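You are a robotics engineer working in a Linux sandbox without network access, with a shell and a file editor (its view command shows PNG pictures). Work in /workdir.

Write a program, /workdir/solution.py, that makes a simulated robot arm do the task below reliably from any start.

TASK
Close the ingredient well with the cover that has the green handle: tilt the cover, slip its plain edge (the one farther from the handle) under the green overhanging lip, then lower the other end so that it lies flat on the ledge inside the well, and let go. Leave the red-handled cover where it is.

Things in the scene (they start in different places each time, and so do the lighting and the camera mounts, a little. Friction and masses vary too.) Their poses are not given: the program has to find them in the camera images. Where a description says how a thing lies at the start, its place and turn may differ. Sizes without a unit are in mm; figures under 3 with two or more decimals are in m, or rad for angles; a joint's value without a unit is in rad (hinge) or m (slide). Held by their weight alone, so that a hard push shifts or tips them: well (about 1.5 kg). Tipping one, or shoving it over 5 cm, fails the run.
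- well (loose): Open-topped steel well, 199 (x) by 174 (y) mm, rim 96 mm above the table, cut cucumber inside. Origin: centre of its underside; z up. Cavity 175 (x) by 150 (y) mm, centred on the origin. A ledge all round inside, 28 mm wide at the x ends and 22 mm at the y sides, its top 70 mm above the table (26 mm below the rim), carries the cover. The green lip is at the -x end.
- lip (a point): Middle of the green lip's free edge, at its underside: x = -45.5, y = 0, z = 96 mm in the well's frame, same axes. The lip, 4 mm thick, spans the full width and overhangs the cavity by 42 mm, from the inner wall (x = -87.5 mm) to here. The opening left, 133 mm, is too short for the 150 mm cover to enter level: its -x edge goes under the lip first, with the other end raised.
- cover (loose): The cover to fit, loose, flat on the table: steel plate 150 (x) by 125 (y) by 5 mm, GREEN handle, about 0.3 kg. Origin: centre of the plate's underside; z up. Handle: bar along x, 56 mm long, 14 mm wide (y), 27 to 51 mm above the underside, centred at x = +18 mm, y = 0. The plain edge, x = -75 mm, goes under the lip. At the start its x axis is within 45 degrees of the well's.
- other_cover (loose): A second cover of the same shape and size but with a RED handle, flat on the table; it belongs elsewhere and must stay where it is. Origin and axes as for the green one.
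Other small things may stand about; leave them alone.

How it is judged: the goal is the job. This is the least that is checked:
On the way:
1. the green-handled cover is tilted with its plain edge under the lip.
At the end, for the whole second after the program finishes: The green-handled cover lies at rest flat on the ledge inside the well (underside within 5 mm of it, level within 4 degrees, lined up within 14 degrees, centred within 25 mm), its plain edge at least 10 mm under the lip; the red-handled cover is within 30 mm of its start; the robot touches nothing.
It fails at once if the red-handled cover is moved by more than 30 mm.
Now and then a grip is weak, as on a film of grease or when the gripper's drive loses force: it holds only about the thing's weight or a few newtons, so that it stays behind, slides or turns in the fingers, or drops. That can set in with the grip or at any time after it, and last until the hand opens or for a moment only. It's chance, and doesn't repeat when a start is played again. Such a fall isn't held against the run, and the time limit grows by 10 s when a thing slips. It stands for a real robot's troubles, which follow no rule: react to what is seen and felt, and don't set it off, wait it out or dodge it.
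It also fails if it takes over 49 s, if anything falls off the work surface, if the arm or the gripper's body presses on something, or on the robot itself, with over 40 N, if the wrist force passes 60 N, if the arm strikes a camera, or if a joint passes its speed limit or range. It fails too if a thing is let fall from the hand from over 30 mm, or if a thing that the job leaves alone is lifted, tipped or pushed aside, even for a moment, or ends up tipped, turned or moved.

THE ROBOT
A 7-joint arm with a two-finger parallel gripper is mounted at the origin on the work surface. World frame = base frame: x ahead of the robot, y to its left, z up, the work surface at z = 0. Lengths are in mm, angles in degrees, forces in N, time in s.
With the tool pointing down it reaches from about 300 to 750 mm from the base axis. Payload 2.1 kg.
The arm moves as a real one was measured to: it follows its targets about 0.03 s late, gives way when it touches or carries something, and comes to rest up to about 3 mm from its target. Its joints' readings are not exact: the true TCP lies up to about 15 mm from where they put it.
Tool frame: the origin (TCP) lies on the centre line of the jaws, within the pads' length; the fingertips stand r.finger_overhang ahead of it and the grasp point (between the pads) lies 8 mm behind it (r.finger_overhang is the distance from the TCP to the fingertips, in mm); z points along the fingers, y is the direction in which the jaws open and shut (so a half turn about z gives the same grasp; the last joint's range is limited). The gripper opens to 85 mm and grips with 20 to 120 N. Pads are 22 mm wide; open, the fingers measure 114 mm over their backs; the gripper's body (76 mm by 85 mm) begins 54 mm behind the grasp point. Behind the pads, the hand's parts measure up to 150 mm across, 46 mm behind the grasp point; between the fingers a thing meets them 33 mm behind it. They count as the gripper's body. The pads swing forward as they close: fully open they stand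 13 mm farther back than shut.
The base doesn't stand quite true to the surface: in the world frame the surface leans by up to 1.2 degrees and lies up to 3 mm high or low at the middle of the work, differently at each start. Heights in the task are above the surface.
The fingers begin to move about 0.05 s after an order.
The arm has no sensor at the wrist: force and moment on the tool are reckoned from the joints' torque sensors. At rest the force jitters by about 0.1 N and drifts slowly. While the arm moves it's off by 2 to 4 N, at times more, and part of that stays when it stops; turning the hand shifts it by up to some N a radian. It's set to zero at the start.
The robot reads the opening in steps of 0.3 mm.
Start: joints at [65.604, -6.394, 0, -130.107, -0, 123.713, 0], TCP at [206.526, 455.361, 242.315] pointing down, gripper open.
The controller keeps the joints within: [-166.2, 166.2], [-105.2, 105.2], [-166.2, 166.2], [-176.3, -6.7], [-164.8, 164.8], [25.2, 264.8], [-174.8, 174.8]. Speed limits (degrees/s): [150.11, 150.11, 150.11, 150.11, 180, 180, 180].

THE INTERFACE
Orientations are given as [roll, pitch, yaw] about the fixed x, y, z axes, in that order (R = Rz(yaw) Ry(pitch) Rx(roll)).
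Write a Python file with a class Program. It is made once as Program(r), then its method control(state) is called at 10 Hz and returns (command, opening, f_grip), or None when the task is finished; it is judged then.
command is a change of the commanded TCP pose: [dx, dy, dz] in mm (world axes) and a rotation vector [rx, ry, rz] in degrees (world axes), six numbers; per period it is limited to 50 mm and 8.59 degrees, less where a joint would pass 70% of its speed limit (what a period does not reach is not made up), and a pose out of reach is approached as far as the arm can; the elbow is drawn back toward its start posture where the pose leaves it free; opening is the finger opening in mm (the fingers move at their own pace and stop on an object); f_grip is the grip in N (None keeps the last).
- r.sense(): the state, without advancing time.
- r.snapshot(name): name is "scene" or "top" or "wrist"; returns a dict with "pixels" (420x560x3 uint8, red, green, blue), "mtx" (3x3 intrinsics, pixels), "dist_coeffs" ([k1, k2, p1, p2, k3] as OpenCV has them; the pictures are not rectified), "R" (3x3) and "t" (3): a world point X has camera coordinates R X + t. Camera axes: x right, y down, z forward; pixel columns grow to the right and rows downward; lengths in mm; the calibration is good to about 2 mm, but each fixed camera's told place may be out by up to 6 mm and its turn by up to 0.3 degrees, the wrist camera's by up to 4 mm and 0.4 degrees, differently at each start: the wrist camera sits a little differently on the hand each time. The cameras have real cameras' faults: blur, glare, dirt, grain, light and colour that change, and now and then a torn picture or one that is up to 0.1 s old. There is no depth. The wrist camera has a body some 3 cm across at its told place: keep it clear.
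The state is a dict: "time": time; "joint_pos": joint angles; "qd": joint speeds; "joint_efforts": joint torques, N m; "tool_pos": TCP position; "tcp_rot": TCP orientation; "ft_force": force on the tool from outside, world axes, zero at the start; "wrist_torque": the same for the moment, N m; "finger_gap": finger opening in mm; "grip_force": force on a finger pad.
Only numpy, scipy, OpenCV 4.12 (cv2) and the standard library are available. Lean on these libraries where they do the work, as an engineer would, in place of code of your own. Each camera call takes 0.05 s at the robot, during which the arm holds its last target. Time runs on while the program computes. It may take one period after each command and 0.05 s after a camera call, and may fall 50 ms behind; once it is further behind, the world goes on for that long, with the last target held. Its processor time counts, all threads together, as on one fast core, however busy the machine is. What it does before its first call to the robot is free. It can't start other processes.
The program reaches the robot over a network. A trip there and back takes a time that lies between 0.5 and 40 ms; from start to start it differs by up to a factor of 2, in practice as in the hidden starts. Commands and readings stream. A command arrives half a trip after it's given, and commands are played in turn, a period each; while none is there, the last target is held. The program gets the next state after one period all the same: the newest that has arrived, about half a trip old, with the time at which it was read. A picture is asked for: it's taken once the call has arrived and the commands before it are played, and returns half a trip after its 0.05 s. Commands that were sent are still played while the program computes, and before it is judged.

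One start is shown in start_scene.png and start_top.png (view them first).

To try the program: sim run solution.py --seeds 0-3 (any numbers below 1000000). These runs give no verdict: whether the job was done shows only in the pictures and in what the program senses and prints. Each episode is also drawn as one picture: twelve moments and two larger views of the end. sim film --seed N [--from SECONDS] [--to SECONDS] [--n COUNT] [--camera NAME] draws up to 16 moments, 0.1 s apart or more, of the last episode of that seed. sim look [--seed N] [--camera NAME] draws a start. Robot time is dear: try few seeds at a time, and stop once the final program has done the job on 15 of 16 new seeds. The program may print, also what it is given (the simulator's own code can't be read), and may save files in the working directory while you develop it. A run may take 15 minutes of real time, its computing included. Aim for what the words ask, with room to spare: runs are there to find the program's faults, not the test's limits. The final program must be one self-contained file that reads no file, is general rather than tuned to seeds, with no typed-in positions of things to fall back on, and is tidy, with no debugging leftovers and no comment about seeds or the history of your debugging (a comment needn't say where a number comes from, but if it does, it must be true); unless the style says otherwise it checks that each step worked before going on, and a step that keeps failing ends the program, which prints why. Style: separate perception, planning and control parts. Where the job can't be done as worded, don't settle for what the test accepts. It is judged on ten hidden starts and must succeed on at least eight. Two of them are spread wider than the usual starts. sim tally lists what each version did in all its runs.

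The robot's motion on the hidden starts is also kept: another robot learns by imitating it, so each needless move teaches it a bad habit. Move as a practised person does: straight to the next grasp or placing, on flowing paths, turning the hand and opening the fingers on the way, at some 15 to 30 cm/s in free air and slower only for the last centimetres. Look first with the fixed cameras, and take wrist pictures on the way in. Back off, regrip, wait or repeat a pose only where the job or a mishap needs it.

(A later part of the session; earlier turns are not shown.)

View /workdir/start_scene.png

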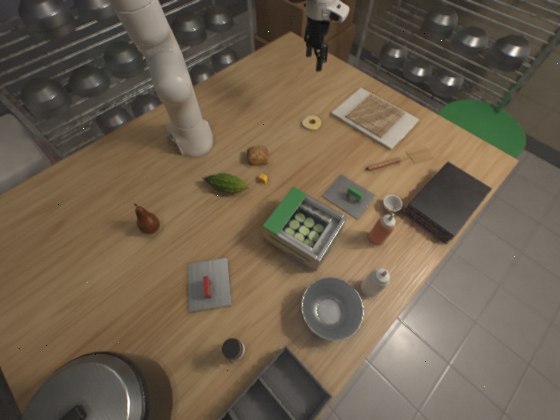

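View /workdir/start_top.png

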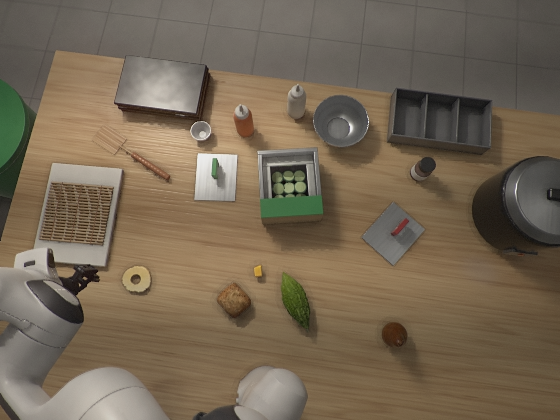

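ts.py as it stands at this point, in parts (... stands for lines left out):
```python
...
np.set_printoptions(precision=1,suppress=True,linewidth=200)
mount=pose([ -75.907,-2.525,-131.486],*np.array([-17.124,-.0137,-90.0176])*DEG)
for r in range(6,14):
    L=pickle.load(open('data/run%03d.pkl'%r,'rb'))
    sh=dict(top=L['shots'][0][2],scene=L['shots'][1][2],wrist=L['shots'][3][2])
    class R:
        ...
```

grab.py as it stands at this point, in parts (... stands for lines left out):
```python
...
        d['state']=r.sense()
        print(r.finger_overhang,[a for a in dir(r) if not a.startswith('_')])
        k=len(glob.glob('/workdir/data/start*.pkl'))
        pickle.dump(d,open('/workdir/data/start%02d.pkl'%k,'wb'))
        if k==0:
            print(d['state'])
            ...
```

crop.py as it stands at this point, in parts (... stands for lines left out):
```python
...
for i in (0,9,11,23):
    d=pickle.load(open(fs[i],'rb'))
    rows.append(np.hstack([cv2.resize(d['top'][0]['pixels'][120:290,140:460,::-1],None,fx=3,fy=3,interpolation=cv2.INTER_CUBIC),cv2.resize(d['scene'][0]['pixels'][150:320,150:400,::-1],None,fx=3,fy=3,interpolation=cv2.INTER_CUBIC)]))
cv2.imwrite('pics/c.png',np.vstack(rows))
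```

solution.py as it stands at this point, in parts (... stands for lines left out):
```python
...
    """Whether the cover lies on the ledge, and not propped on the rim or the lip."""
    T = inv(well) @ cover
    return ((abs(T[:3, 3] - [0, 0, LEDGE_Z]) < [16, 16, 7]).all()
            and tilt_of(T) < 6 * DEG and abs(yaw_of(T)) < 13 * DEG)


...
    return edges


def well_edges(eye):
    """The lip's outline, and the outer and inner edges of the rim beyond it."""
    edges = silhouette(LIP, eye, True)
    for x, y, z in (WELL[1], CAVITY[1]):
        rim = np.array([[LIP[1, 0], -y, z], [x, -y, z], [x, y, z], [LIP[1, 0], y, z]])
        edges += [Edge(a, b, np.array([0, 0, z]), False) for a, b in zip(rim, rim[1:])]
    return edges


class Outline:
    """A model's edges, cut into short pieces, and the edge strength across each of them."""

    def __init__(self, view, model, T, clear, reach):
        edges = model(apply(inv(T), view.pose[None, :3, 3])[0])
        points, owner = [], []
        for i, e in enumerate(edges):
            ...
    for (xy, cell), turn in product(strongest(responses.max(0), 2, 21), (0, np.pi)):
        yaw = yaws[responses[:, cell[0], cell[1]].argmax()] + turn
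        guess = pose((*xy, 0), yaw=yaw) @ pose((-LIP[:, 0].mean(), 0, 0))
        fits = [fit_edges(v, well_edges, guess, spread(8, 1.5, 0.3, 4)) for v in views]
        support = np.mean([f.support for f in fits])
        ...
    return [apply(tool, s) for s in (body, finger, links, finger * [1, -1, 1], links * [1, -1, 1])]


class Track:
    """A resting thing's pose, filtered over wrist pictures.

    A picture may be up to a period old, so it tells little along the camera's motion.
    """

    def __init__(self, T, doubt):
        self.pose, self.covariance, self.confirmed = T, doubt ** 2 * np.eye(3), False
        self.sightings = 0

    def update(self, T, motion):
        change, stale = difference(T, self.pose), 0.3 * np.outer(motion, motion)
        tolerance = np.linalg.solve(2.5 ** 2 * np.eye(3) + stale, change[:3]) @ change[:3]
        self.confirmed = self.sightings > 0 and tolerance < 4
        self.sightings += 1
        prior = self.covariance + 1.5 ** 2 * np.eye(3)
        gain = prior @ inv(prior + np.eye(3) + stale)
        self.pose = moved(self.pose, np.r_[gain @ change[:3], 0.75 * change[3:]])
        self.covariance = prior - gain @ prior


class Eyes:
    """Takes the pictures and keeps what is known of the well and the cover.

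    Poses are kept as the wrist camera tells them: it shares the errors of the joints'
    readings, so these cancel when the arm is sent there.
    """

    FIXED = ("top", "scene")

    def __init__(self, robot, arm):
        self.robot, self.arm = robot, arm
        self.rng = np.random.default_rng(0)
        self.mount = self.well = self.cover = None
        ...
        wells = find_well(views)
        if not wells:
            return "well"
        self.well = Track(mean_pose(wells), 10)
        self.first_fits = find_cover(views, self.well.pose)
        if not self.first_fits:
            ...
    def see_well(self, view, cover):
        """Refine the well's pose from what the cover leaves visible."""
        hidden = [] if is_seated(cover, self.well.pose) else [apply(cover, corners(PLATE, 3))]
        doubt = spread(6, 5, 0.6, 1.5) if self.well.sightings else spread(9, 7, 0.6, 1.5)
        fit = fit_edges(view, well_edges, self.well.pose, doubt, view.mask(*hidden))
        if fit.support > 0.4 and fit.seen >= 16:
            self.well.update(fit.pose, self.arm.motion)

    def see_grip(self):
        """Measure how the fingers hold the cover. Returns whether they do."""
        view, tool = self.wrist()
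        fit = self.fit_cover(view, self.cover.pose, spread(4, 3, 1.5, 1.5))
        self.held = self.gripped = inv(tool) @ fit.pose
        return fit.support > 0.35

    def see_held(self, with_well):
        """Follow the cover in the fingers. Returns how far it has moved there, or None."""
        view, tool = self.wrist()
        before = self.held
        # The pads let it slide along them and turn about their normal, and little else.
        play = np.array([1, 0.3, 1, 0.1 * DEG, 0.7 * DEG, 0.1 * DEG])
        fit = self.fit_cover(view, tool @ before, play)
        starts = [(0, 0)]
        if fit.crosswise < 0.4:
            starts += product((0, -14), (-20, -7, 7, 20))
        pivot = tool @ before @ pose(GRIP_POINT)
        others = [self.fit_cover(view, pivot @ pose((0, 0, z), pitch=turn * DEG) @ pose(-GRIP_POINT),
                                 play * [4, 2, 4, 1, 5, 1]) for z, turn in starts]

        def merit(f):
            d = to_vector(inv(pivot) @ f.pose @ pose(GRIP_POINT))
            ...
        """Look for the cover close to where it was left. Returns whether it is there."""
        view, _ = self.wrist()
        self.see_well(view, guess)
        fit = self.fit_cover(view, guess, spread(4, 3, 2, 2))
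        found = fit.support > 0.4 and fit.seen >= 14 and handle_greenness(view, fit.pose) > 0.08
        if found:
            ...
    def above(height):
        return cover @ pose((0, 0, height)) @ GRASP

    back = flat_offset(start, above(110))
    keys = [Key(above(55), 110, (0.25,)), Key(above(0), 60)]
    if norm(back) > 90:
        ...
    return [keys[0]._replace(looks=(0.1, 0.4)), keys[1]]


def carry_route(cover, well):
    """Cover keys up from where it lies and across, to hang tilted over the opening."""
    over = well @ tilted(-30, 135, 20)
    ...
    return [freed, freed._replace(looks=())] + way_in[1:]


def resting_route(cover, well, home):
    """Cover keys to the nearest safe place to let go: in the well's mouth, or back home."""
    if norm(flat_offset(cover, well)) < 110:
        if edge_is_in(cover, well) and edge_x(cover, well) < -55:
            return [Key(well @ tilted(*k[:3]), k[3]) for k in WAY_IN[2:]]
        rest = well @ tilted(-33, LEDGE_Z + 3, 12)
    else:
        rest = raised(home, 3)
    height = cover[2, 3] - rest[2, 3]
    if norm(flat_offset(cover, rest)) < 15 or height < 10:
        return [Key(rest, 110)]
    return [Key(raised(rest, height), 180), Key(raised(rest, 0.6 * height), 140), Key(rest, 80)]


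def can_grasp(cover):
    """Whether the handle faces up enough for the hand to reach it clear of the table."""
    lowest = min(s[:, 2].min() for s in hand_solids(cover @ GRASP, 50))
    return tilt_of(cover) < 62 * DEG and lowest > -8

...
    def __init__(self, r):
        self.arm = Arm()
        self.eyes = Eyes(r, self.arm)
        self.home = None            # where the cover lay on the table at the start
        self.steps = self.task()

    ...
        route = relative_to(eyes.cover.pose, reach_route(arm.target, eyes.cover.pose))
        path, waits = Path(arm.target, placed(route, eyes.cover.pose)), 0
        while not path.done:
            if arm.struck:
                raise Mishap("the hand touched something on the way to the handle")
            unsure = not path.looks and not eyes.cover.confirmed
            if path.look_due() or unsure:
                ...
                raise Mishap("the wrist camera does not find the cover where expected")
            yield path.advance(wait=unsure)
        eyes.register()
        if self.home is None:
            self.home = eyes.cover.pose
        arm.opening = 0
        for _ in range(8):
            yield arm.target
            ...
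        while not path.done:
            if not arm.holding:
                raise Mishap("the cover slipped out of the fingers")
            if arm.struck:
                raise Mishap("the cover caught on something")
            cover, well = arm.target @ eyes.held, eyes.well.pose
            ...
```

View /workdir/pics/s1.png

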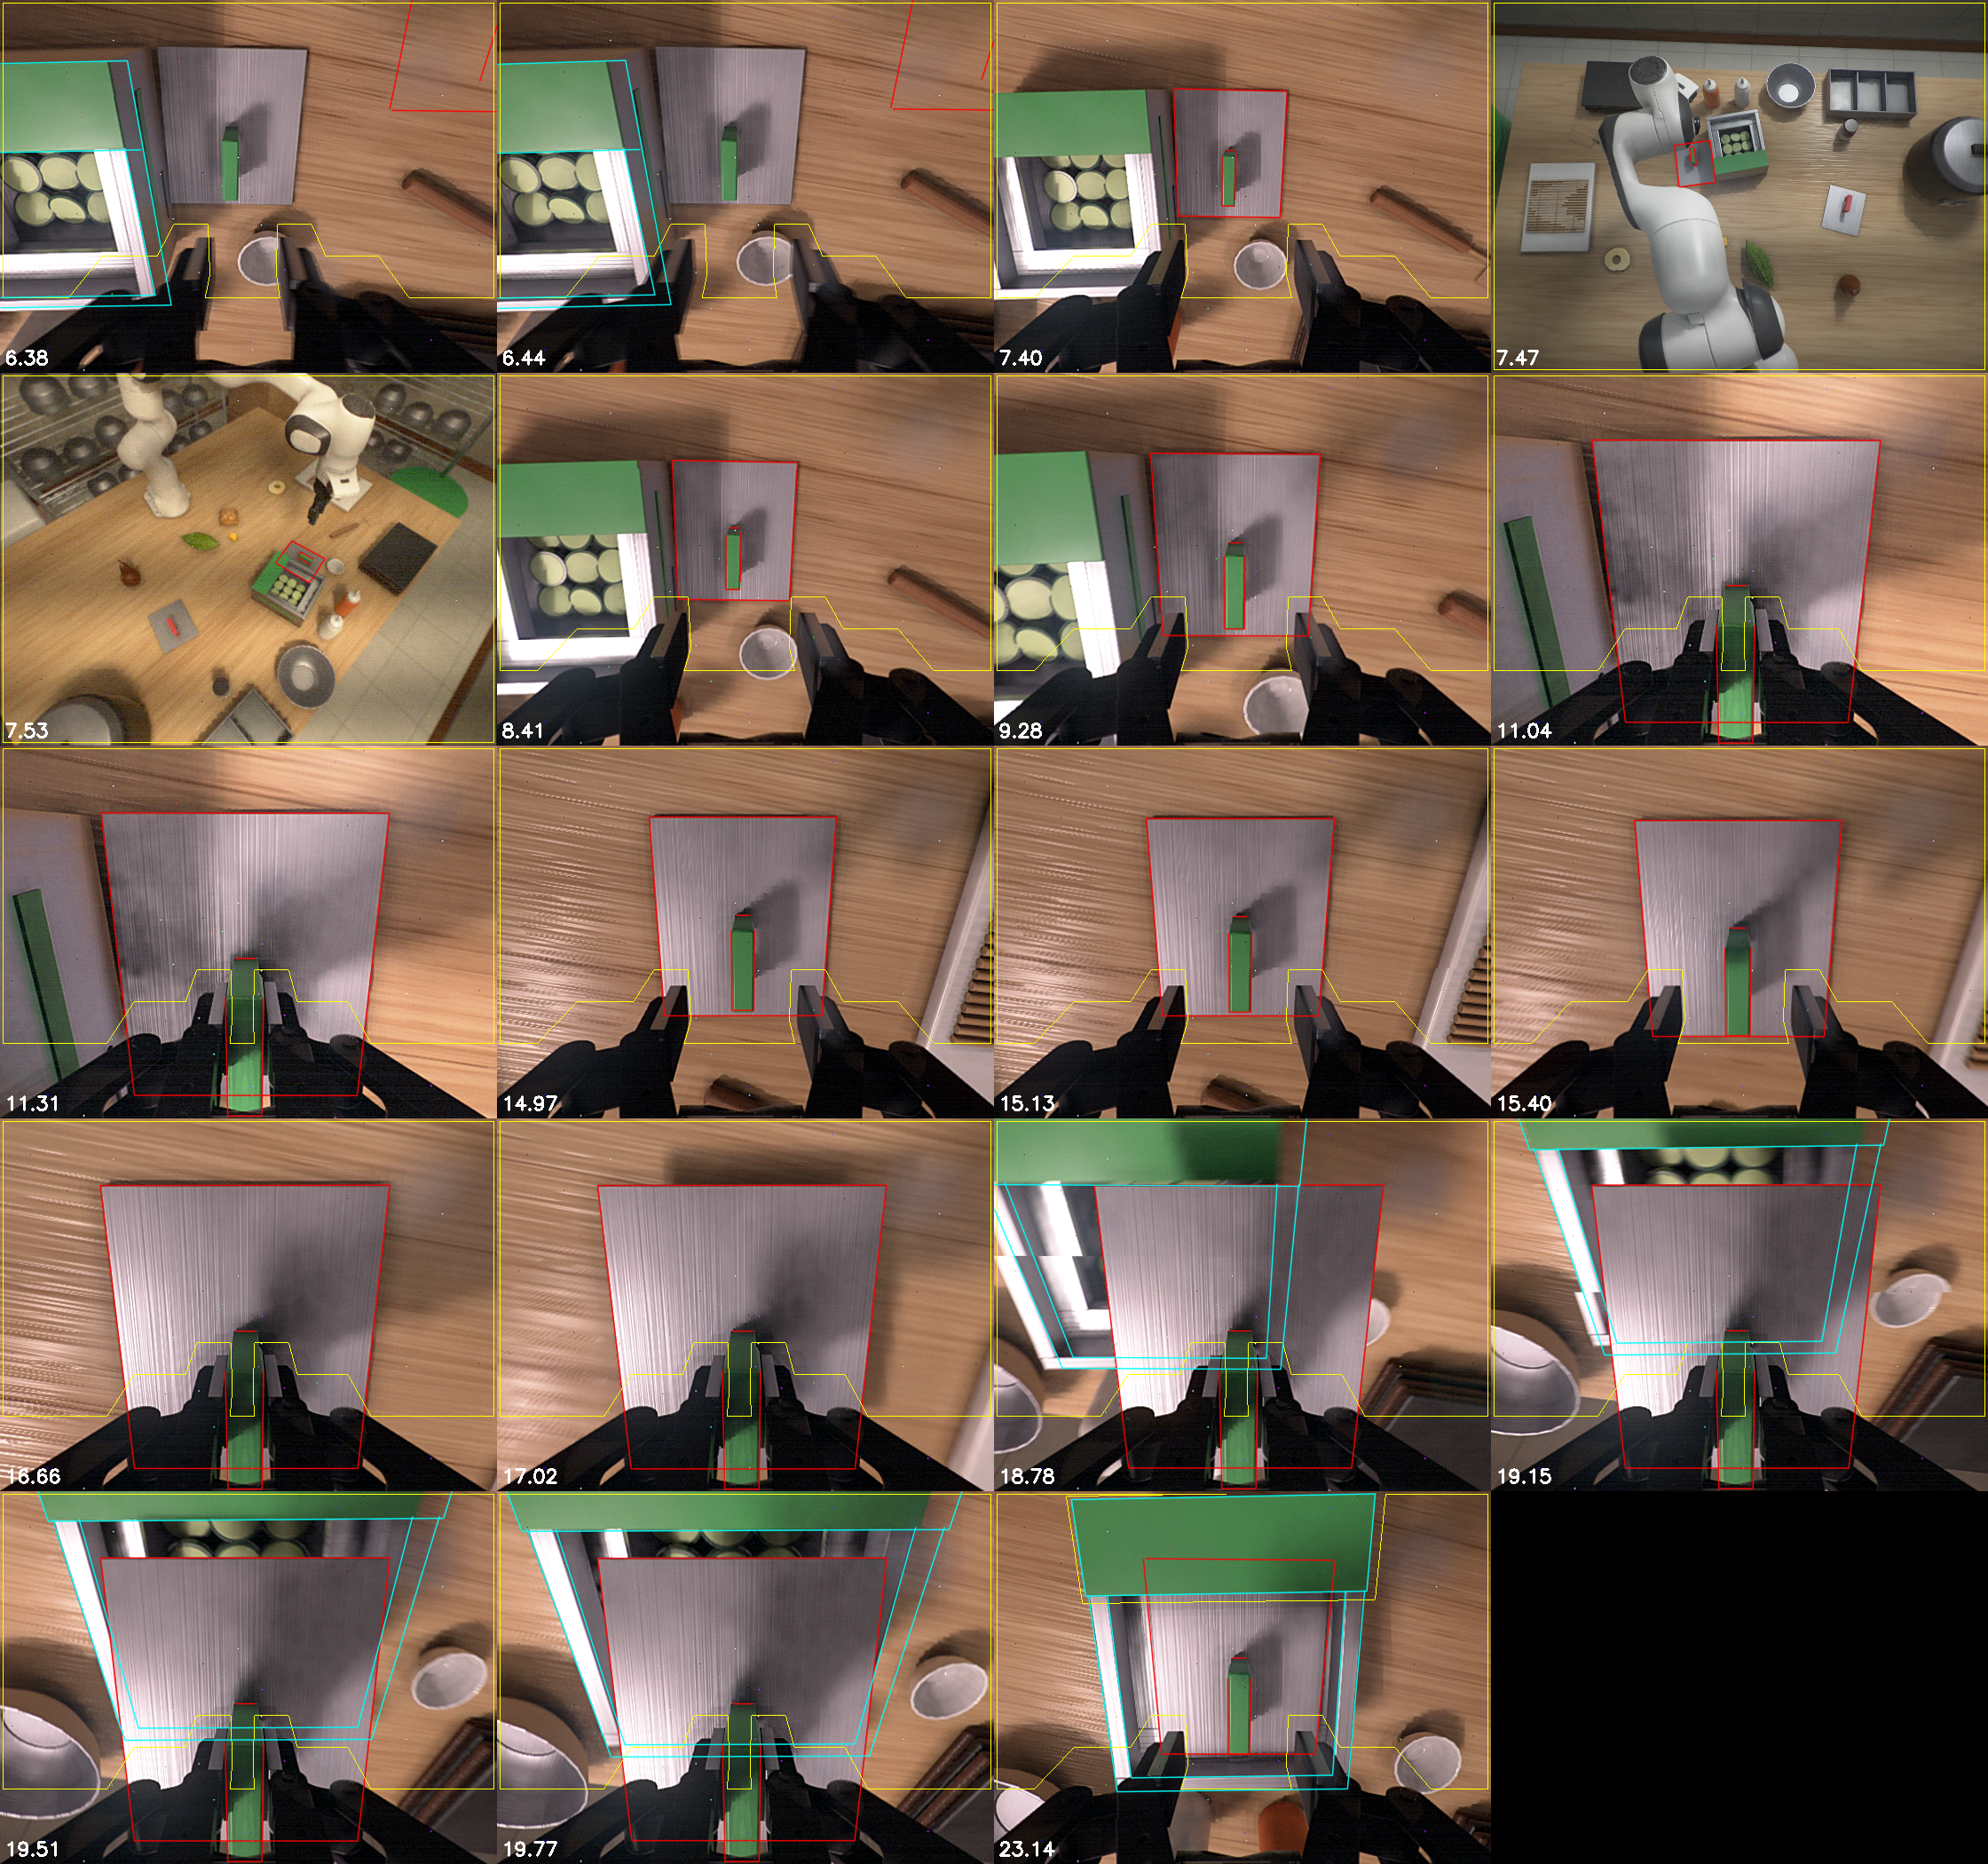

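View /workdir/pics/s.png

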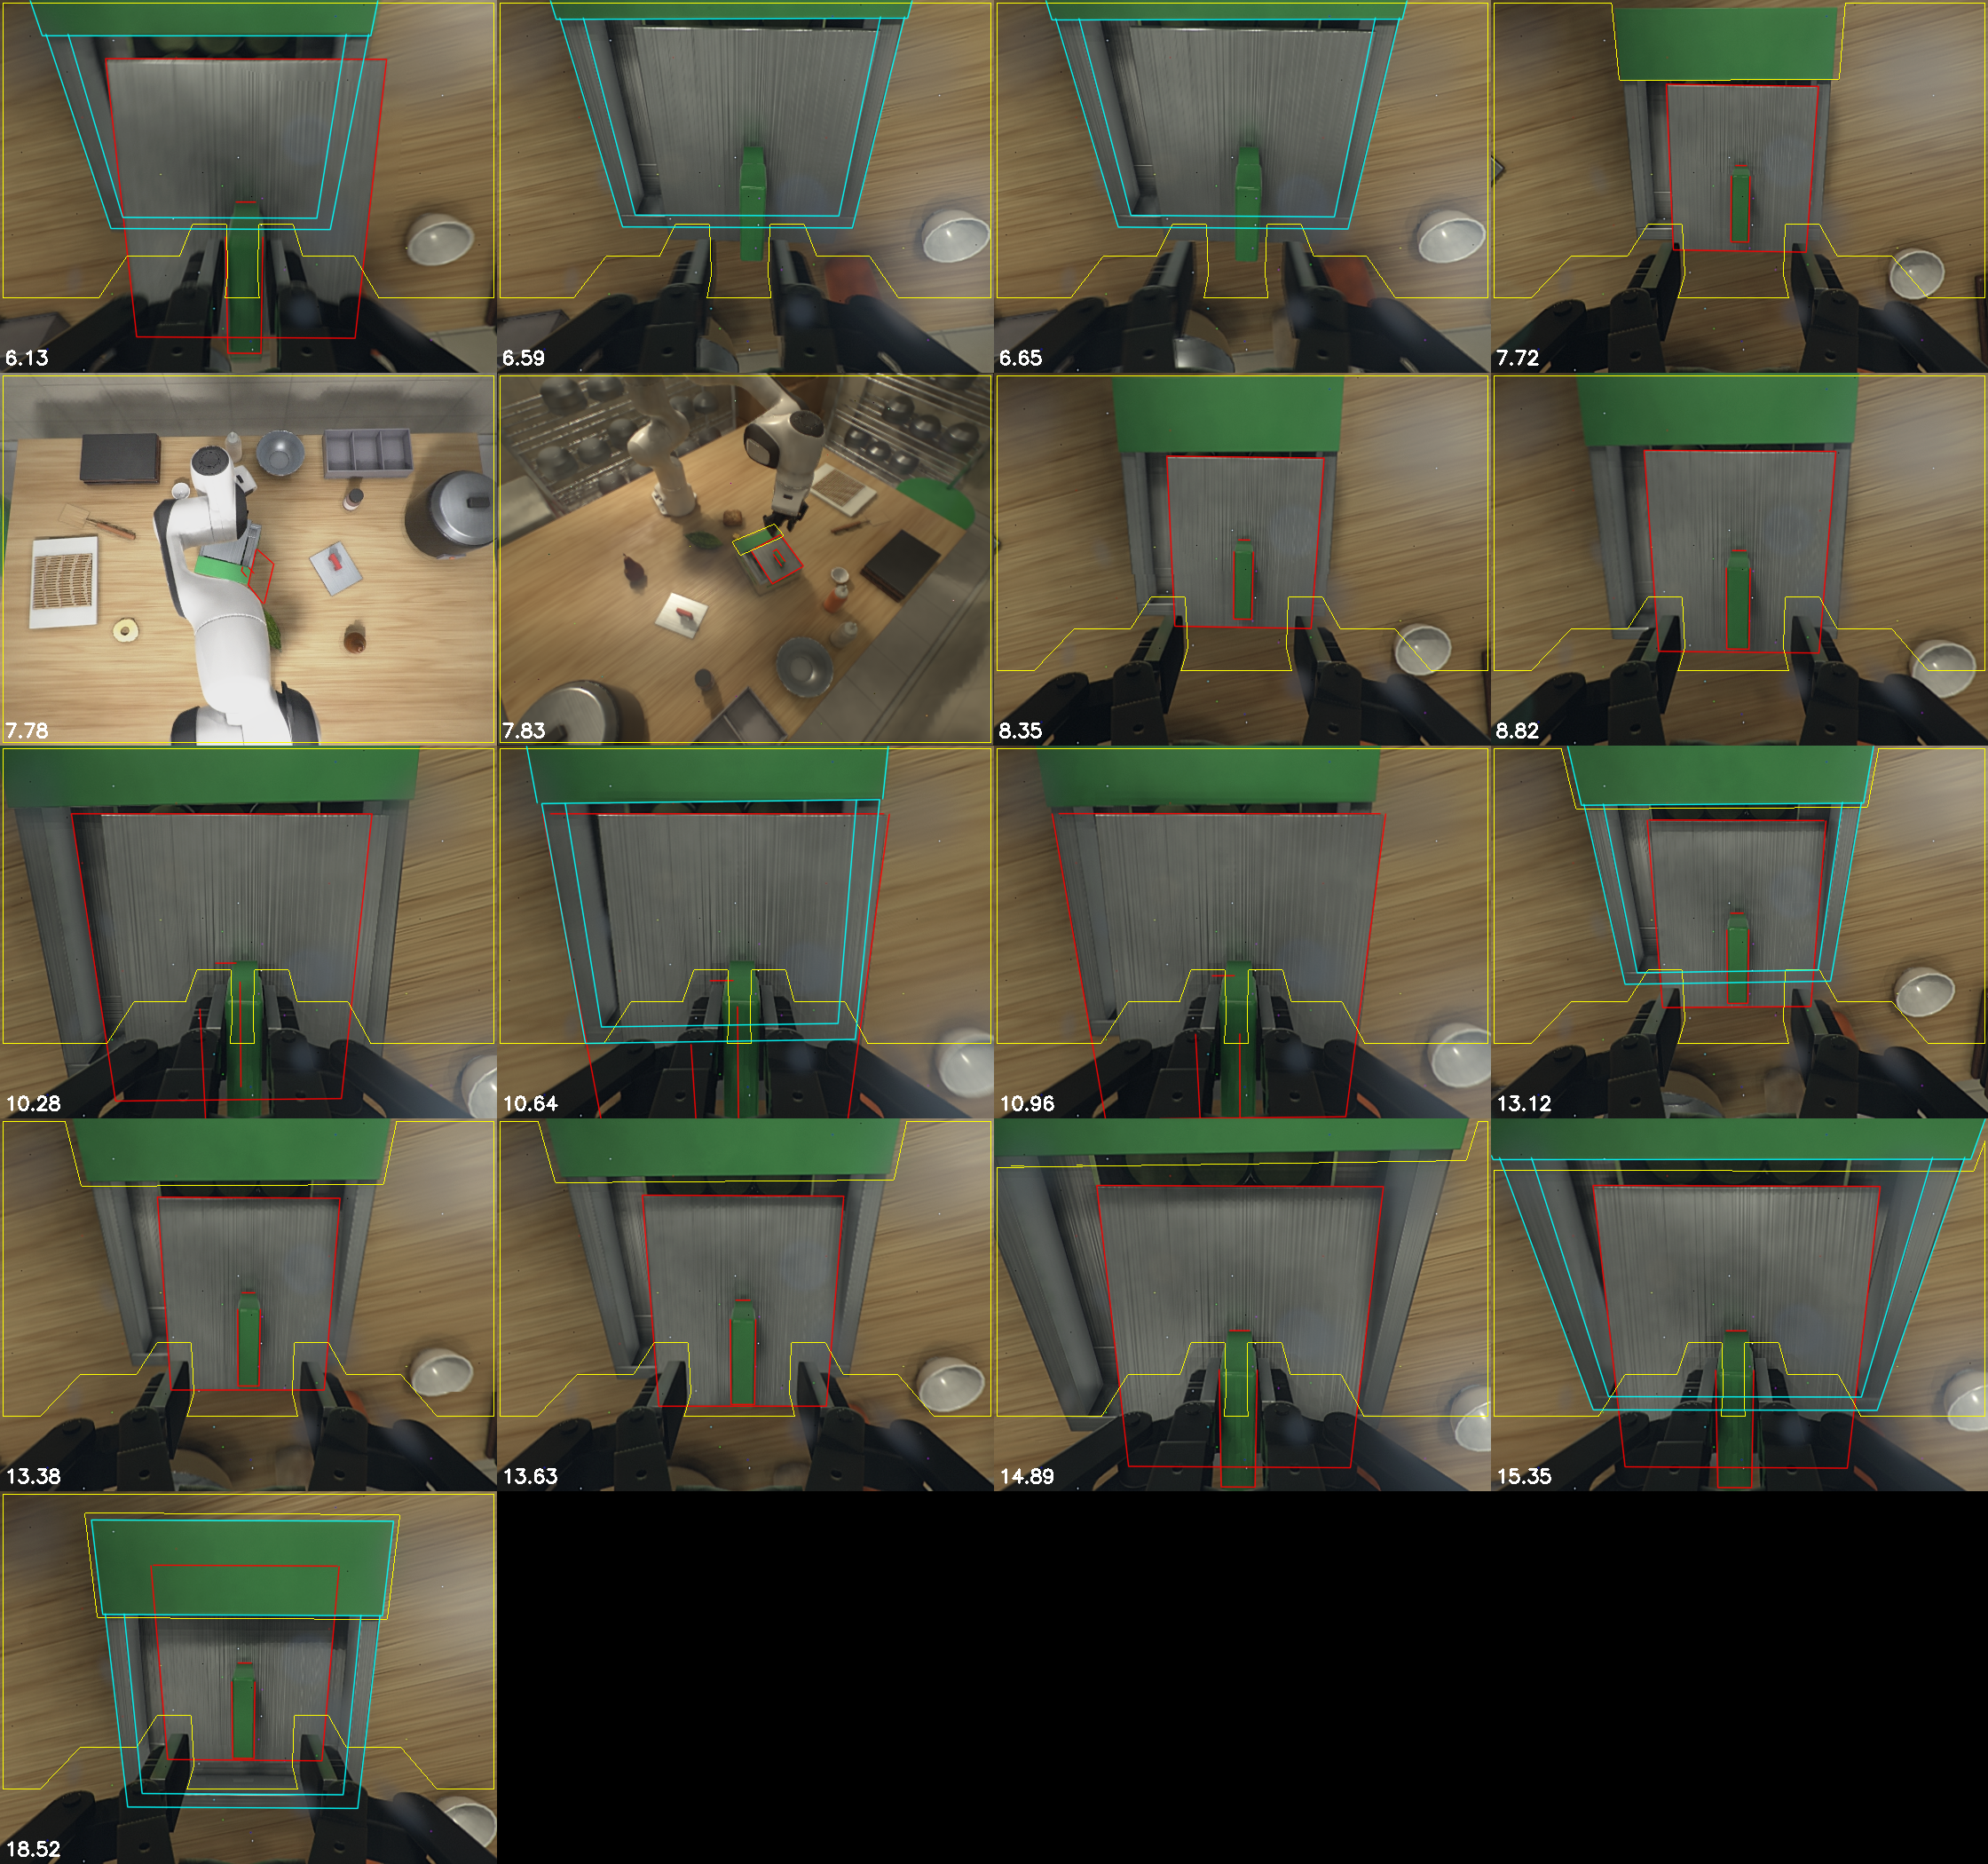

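```bash
cd /workdir; python3 - <<'E'
exec(open('ed.py').read())
between('def well_edges','class Outline','''def well_edges(eye):
    """The outlines of the lip and the rim.

    Steel on steel is easily mistaken, so the lip's green ends count most and the rim's
    inner edge least.
    """
    edges = [e._replace(weight=4 if e.a[0] != e.b[0] else 1) for e in silhouette(LIP, eye, True)]
    for (x, y, z), weight in ((WELL[1], 1), (CAVITY[1], 0.3)):
        rim = np.array([[LIP[1, 0], -y, z], [x, -y, z], [x, y, z], [LIP[1, 0], y, z]])
        edges += [Edge(a, b, np.array([0, 0, z]), False, weight) for a, b in zip(rim, rim[1:])]
    return edges


''')
between('class Track','class Eyes','''class Track:
    """A resting thing's pose, filtered over wrist pictures at its best-seen point.

    A picture may be up to a period old, so it tells little along the camera's motion.
    """

    def __init__(self, T, doubt, point=GRIP_POINT):
        self.pose, self.point = T, pose(point)
        self.covariance = doubt ** 2 * np.eye(3)
        self.sightings, self.confirmed = 0, False

    def shifted(self, change):
        return moved(self.pose @ self.point, change) @ inv(self.point)

    def levelled(self, share):
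        """The pose with a share of its lean taken out."""
        return self.shifted(np.r_[0, 0, 0, share * np.cross(self.pose[:3, 2], [0, 0, 1])])

    def update(self, T, motion):
        change = difference(T @ self.point, self.pose @ self.point)
        stale = 0.3 * np.outer(motion, motion)
        surprise = np.linalg.solve(2.5 ** 2 * np.eye(3) + stale, change[:3]) @ change[:3]
        self.confirmed = self.sightings > 0 and surprise < 4
        self.sightings += 1
        prior = self.covariance + 1.5 ** 2 * np.eye(3)
        gain = prior @ inv(prior + np.eye(3) + stale)
        self.pose = self.shifted(np.r_[gain @ change[:3], 0.75 * change[3:]])
        self.covariance = prior - gain @ prior


''')
rep("Track(mean_pose(wells), 10)","Track(mean_pose(wells), 10, LIP[1] * [1, 0, 1])")
rep('''        doubt = spread(6, 5, 0.6, 1.5) if self.well.sightings else spread(9, 7, 0.6, 1.5)
        fit = fit_edges(view, well_edges, self.well.pose, doubt, view.mask(*hidden))''','''        fit = fit_edges(view, well_edges, self.well.levelled(0.3), spread(9, 7, 0.6, 1.5),
                        view.mask(*hidden))''')
between('''    def see_grip''','''    def see_held''','''    def see_grip(self):
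        """Measure how the fingers hold the cover. Returns whether it was made out."""
        view, tool = self.wrist()
        guess, doubt = self.cover.pose, spread(4, 3, 1.5, 1.5)
        if self.gripped is not None:        # across the pads, every grip is like the last one
            pivot = tool @ self.gripped @ pose(GRIP_POINT)
            along_pads = to_vector(inv(pivot) @ guess @ pose(GRIP_POINT)) * [1, 0, 1, 0, 1, 0]
            guess, doubt = pivot @ from_vector(along_pads) @ pose(-GRIP_POINT), 2.5 * self.PLAY
        fit = self.fit_cover(view, guess, doubt)
        if fit.support < 0.35:
            return False
        self.held = self.gripped = inv(tool) @ fit.pose
        return True

''')
rep('''        # The pads let it slide along them and turn about their normal, and little else.
        play = np.array([1, 0.3, 1, 0.1 * DEG, 0.7 * DEG, 0.1 * DEG])
        fit = self.fit_cover(view, tool @ before, play)
''','''        fit = self.fit_cover(view, tool @ before, self.PLAY)
''')
rep('''        others = [self.fit_cover(view, pivot @ pose((0, 0, z), pitch=turn * DEG) @ pose(-GRIP_POINT),
                                 play * [4, 2, 4, 1, 5, 1]) for z, turn in starts]
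''','''        slipped = [pivot @ pose((0, 0, z), pitch=turn * DEG) @ pose(-GRIP_POINT)
                   for z, turn in starts]
        others = [self.fit_cover(view, T, self.PLAY * [4, 2, 4, 1, 5, 1]) for T in slipped]
''')
rep('''    FIXED = ("top", "scene")
''','''    FIXED = ("top", "scene")
    # The pads let the cover slide along them and turn about their normal, and little else.
    PLAY = np.array([1, 0.3, 1, 0.1 * DEG, 0.7 * DEG, 0.1 * DEG])
''')
rep("guess, spread(4, 3, 2, 2))","guess, spread(4, 3, 1, 2))")
between('''    back = flat_offset(start''','def carry_route','''    back = flat_offset(start, above(120))
    if norm(start[:3, 3] - above(0)[:3, 3]) < 120:
        return [Key(above(55), 110, (0.1, 0.4)), Key(above(0), 60)]
    last = [Key(above(55), 110, (0.25,)), Key(above(0), 60)]
    if norm(back) < 90:
        return [Key(above(120), 190, (0.3, 0.75)), *last]
    corner = pose(back * min(130 / norm(back), 0.6) + [0, 0, 55]) @ above(120)
    return [Key(corner, FREE_SPEED), Key(above(120), 170, (0.0, 0.65)), *last]


''')
between('def resting_route','def can_grasp','''def resting_route(cover, well, home):
    """Cover keys to the nearest safe place to let go: in the well's mouth, or back home."""
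    if edge_is_in(cover, well) and edge_x(cover, well) < -55:
        return [Key(well @ tilted(*k[:3]), k[3]) for k in WAY_IN[2:]]
    rest = raised(home, 3)
    if norm(flat_offset(cover, well)) < 110:
        rest = well @ tilted(-33, LEDGE_Z + 4, 12)
    if norm(flat_offset(cover, rest)) < 15 or edge_is_in(cover, well):
        return [Key(rest, 80)]
    climb = max(well[2, 3] + 135 - cover[2, 3], 0)
    height = cover[2, 3] + climb - rest[2, 3]
    up = [Key(raised(cover, climb), 180)] if climb > 10 else []
    return up + [Key(raised(rest, height), 200), Key(raised(rest, 0.6 * height), 120),
                 Key(rest, 50)]


''')
rep('''        if self.home is None:
            self.home = eyes.cover.pose
''','''        if self.home is None or apply(eyes.cover.pose, corners(PLATE))[:, 2].max() < 20:
            self.home = eyes.cover.pose
''')
rep("# where the cover lay on the table at the start","# where the cover last lay flat on the table")
rep('''            if arm.struck:
                raise Mishap("the cover caught''','''            if arm.struck and path.u > 0:       # closing the fingers jolts the reading
                raise Mishap("the cover caught''')
rep("TRIES = 4","TRIES = 5")
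rep("tilt_of(T) < 6 * DEG","tilt_of(T) < 7 * DEG")
save()
E
cat > rw.py <<'E'
# well fits from perturbed guesses against the run's final well pose
import pickle,sys,time
from solution import *
np.set_printoptions(precision=1,suppress=True,linewidth=200)
mount=pose([ -75.907,-2.525,-131.486],*np.array([-17.124,-.0137,-90.0176])*DEG)
rng=np.random.default_rng(1); P=pose(LIP[1]*[1,0,1])
for r in map(int,sys.argv[1:]):
    L=pickle.load(open('data/run%03d.pkl'%r,'rb'))
    W=[f for f in L['fits'] if f[1]=='well_edges' and L['shots'][f[0]][0]=='wrist']
    true=W[-1][3][0]; out=[]
    for f in W:
        if f[3][2]<16: continue
        v=View(L['shots'][f[0]][2]); m=np.unpackbits(f[5]).reshape(420,560); E=[];S=[]
        for k in range(12):
            g=true@from_vector(rng.normal(0,1,6)*spread(7,5,.4,1))
            q=fit_edges(v,well_edges,g,spread(9,7,.6,1.5),m); E.append(to_vector(inv(true@P)@q.pose@P)[:3]); S.append(q.support)
        E=np.array(E); med=np.median(E,0); out.append('%s %d %.2f'%(med,(norm(E-med,axis=1)>3.5).sum(),np.median(S)))
    print(r,' | '.join(out[-6:]))
E
python3 rw.py 2 3 4 5 6 7 8 9 10 11 13 14 15 16 17 18 19
python3 - <<'E'
import pickle,glob
from solution import *
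ims=[]
for i in (1,2,6,7,12,15,19,21,23,16,3,20):
    d=pickle.load(open('data/start%02d.pkl'%i,'rb')); vs=[View(d[n][0]) for n in ('top','scene')]
    w=find_well(vs)[0].pose; v=vs[0]
    y,x=np.mgrid[250:-100:-1.,250:-250:-1.]
    uv=v.project(apply(w,np.dstack([y,x,0*x+96]).reshape(-1,3))).reshape(350,500,2)
    im=sample(d['top'][0]['pixels'][...,::-1].copy(),uv); cv2.line(im,(0,139),(500,139),(0,0,255)); ims.append(im)
cv2.imwrite('pics/c.png',np.vstack([np.hstack(ims[i:i+4]) for i in (0,4,8)]))
E
```

View /workdir/pics/c.png

```text
2 [ 2.4  1.2 -4. ] 0 0.78 | [ 0.5  2.1 -0.2] 3 0.87 | [ 0.6  1.2 -1.7] 2 0.88 | [ 0.2  1.7 -1. ] 0 0.87 | [-0.  -0.  -0.1] 0 0.92
3 [-0.8  0.4 -2.2] 0 0.74 | [-0.7  0.7 -0.9] 0 0.74 | [-0.5 -0.4 -0.4] 1 0.83 | [-1.2  0.8 -0.1] 1 0.87 | [-0.  -0.1 -0.2] 1 0.92
4 [0.  5.8 1.2] 10 0.70 | [0.7 0.9 0. ] 0 0.92 | [ 1.6  1.6 -4.6] 5 0.66 | [-0.1  1.9  0.4] 2 0.79 | [-0.  -0.1 -0.1] 0 0.94
5 [ 1.1  1.2 -1.2] 0 0.89 | [ 0.4  0.9 -0.3] 1 0.76 | [0.1 1.1 0.7] 1 0.92 | [0.3 0.9 1.9] 0 0.87 | [-0.2  0.8  1.1] 1 0.83 | [-0.  -0.2 -0.1] 0 0.91
6 [-1.5 -0.7  4.2] 0 0.71 | [-1.3  0.4 -1.6] 5 0.78 | [-1.6  1.3 -0.6] 2 0.85 | [-1.9  1.5 -0.4] 1 0.85 | [ 0. -0. -0.] 1 0.92
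7 [ 0.4 -0.9  2.9] 0 0.71 | [-0.1  1.  -0.4] 1 0.84 | [-0.3  0.8 -0.6] 1 0.77 | [-0.3  1.4 -0.2] 2 0.74 | [ 0.  -0.  -0.2] 1 0.89
8 [0.2 4.  2. ] 0 0.75 | [-0.1  0.6  0.6] 0 0.92 | [-0.3  0.6  0.6] 0 0.80 | [-0.2  0.4  0.3] 0 0.85 | [-0.   0.1 -0.2] 0 0.92
9 [-1.4  1.7  0.5] 0 0.77 | [-0.8  1.8  0.3] 2 0.78 | [-0.9  2.2  0.1] 3 0.80 | [-0.9  1.8 -0. ] 4 0.76 | [-0.8  2.2 -0. ] 0 0.75 | [ 0.   0.3 -0.1] 0 0.92
10 [ 2.   3.7 -0.5] 3 0.50 | [0.4 1.4 0.9] 3 0.83 | [-0.   1.2  1. ] 1 0.84 | [0.1 0.8 0.8] 2 0.78 | [-0.   0.  -0.3] 2 0.90
11 [-0.4 -0.2  4.2] 1 0.76 | [-0.3  0.9  0.1] 2 0.94 | [-0.5  0.7 -0.1] 2 0.90 | [-0.5  0.3 -0.1] 1 0.70 | [-0.  0.  0.] 0 0.93
13 [-1.5 -1.9  1.7] 0 0.76 | [-1.2  0.3  0.3] 1 0.90 | [-1.5  0.7  0.2] 3 0.88 | [-1.4  0.5  0. ] 0 0.80 | [ 0. -0.  0.] 0 0.92
14 [-9.4  0.6 -5.6] 12 0.50 | [10.3 -1.   7.1] 7 0.48 | [12.4  1.1  2.1] 4 0.62 | [13.   1.4  0. ] 4 0.75 | [5.1 1.2 0.5] 12 0.78 | [ 0.   0.4 -0.3] 2 0.87
15 [ 0.5  1.1 -1.4] 0 0.75 | [-1.7  1.3 -0.6] 4 0.66 | [-1.2  1.3 -0.9] 3 0.74 | [-1.3  1.9 -0.4] 4 0.77 | [-1.3  2.  -0.6] 2 0.78 | [ 0.  -0.1 -0.1] 0 0.92
16 [-0.7 -0.4 -0.5] 2 0.83 | [-0.8 -0.3 -0.1] 2 0.88 | [-0.6  0.5  0.4] 2 0.83 | [-1.2  1.2  0.9] 2 0.88 | [-1.   1.5  0.2] 0 0.64 | [-0.  -0.1 -0.1] 0 0.92
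17 [ 0.4  0.8 -1.6] 1 0.73 | [-0.   0.4 -0.7] 2 0.95 | [-0.6  0.6 -0.8] 0 0.87 | [-0.8  0.9 -1.2] 3 0.88 | [-1.1  1.2 -1.1] 0 0.90 | [-0.   0.  -0.2] 1 0.89
18 [-2.6  1.3  0.3] 0 0.73 | [-2.6  1.4  0.2] 2 0.71 | [-1.2 -0.3 -0.8] 5 0.85 | [-0.8  0.9  0.6] 0 0.87 | [-2.2  1.4  0.3] 1 0.82 | [-0.  -0.1 -0.1] 0 0.92
19 [-1.1  2.1  0.7] 1 0.85 | [-1.1  1.6  0.3] 3 0.82 | [-1.2  2.   0.6] 0 0.79 | [-1.2  1.9  0.6] 2 0.77 | [-1.2  1.8  0.5] 3 0.69 | [ 0.   0.2 -0.1] 0 0.93
```

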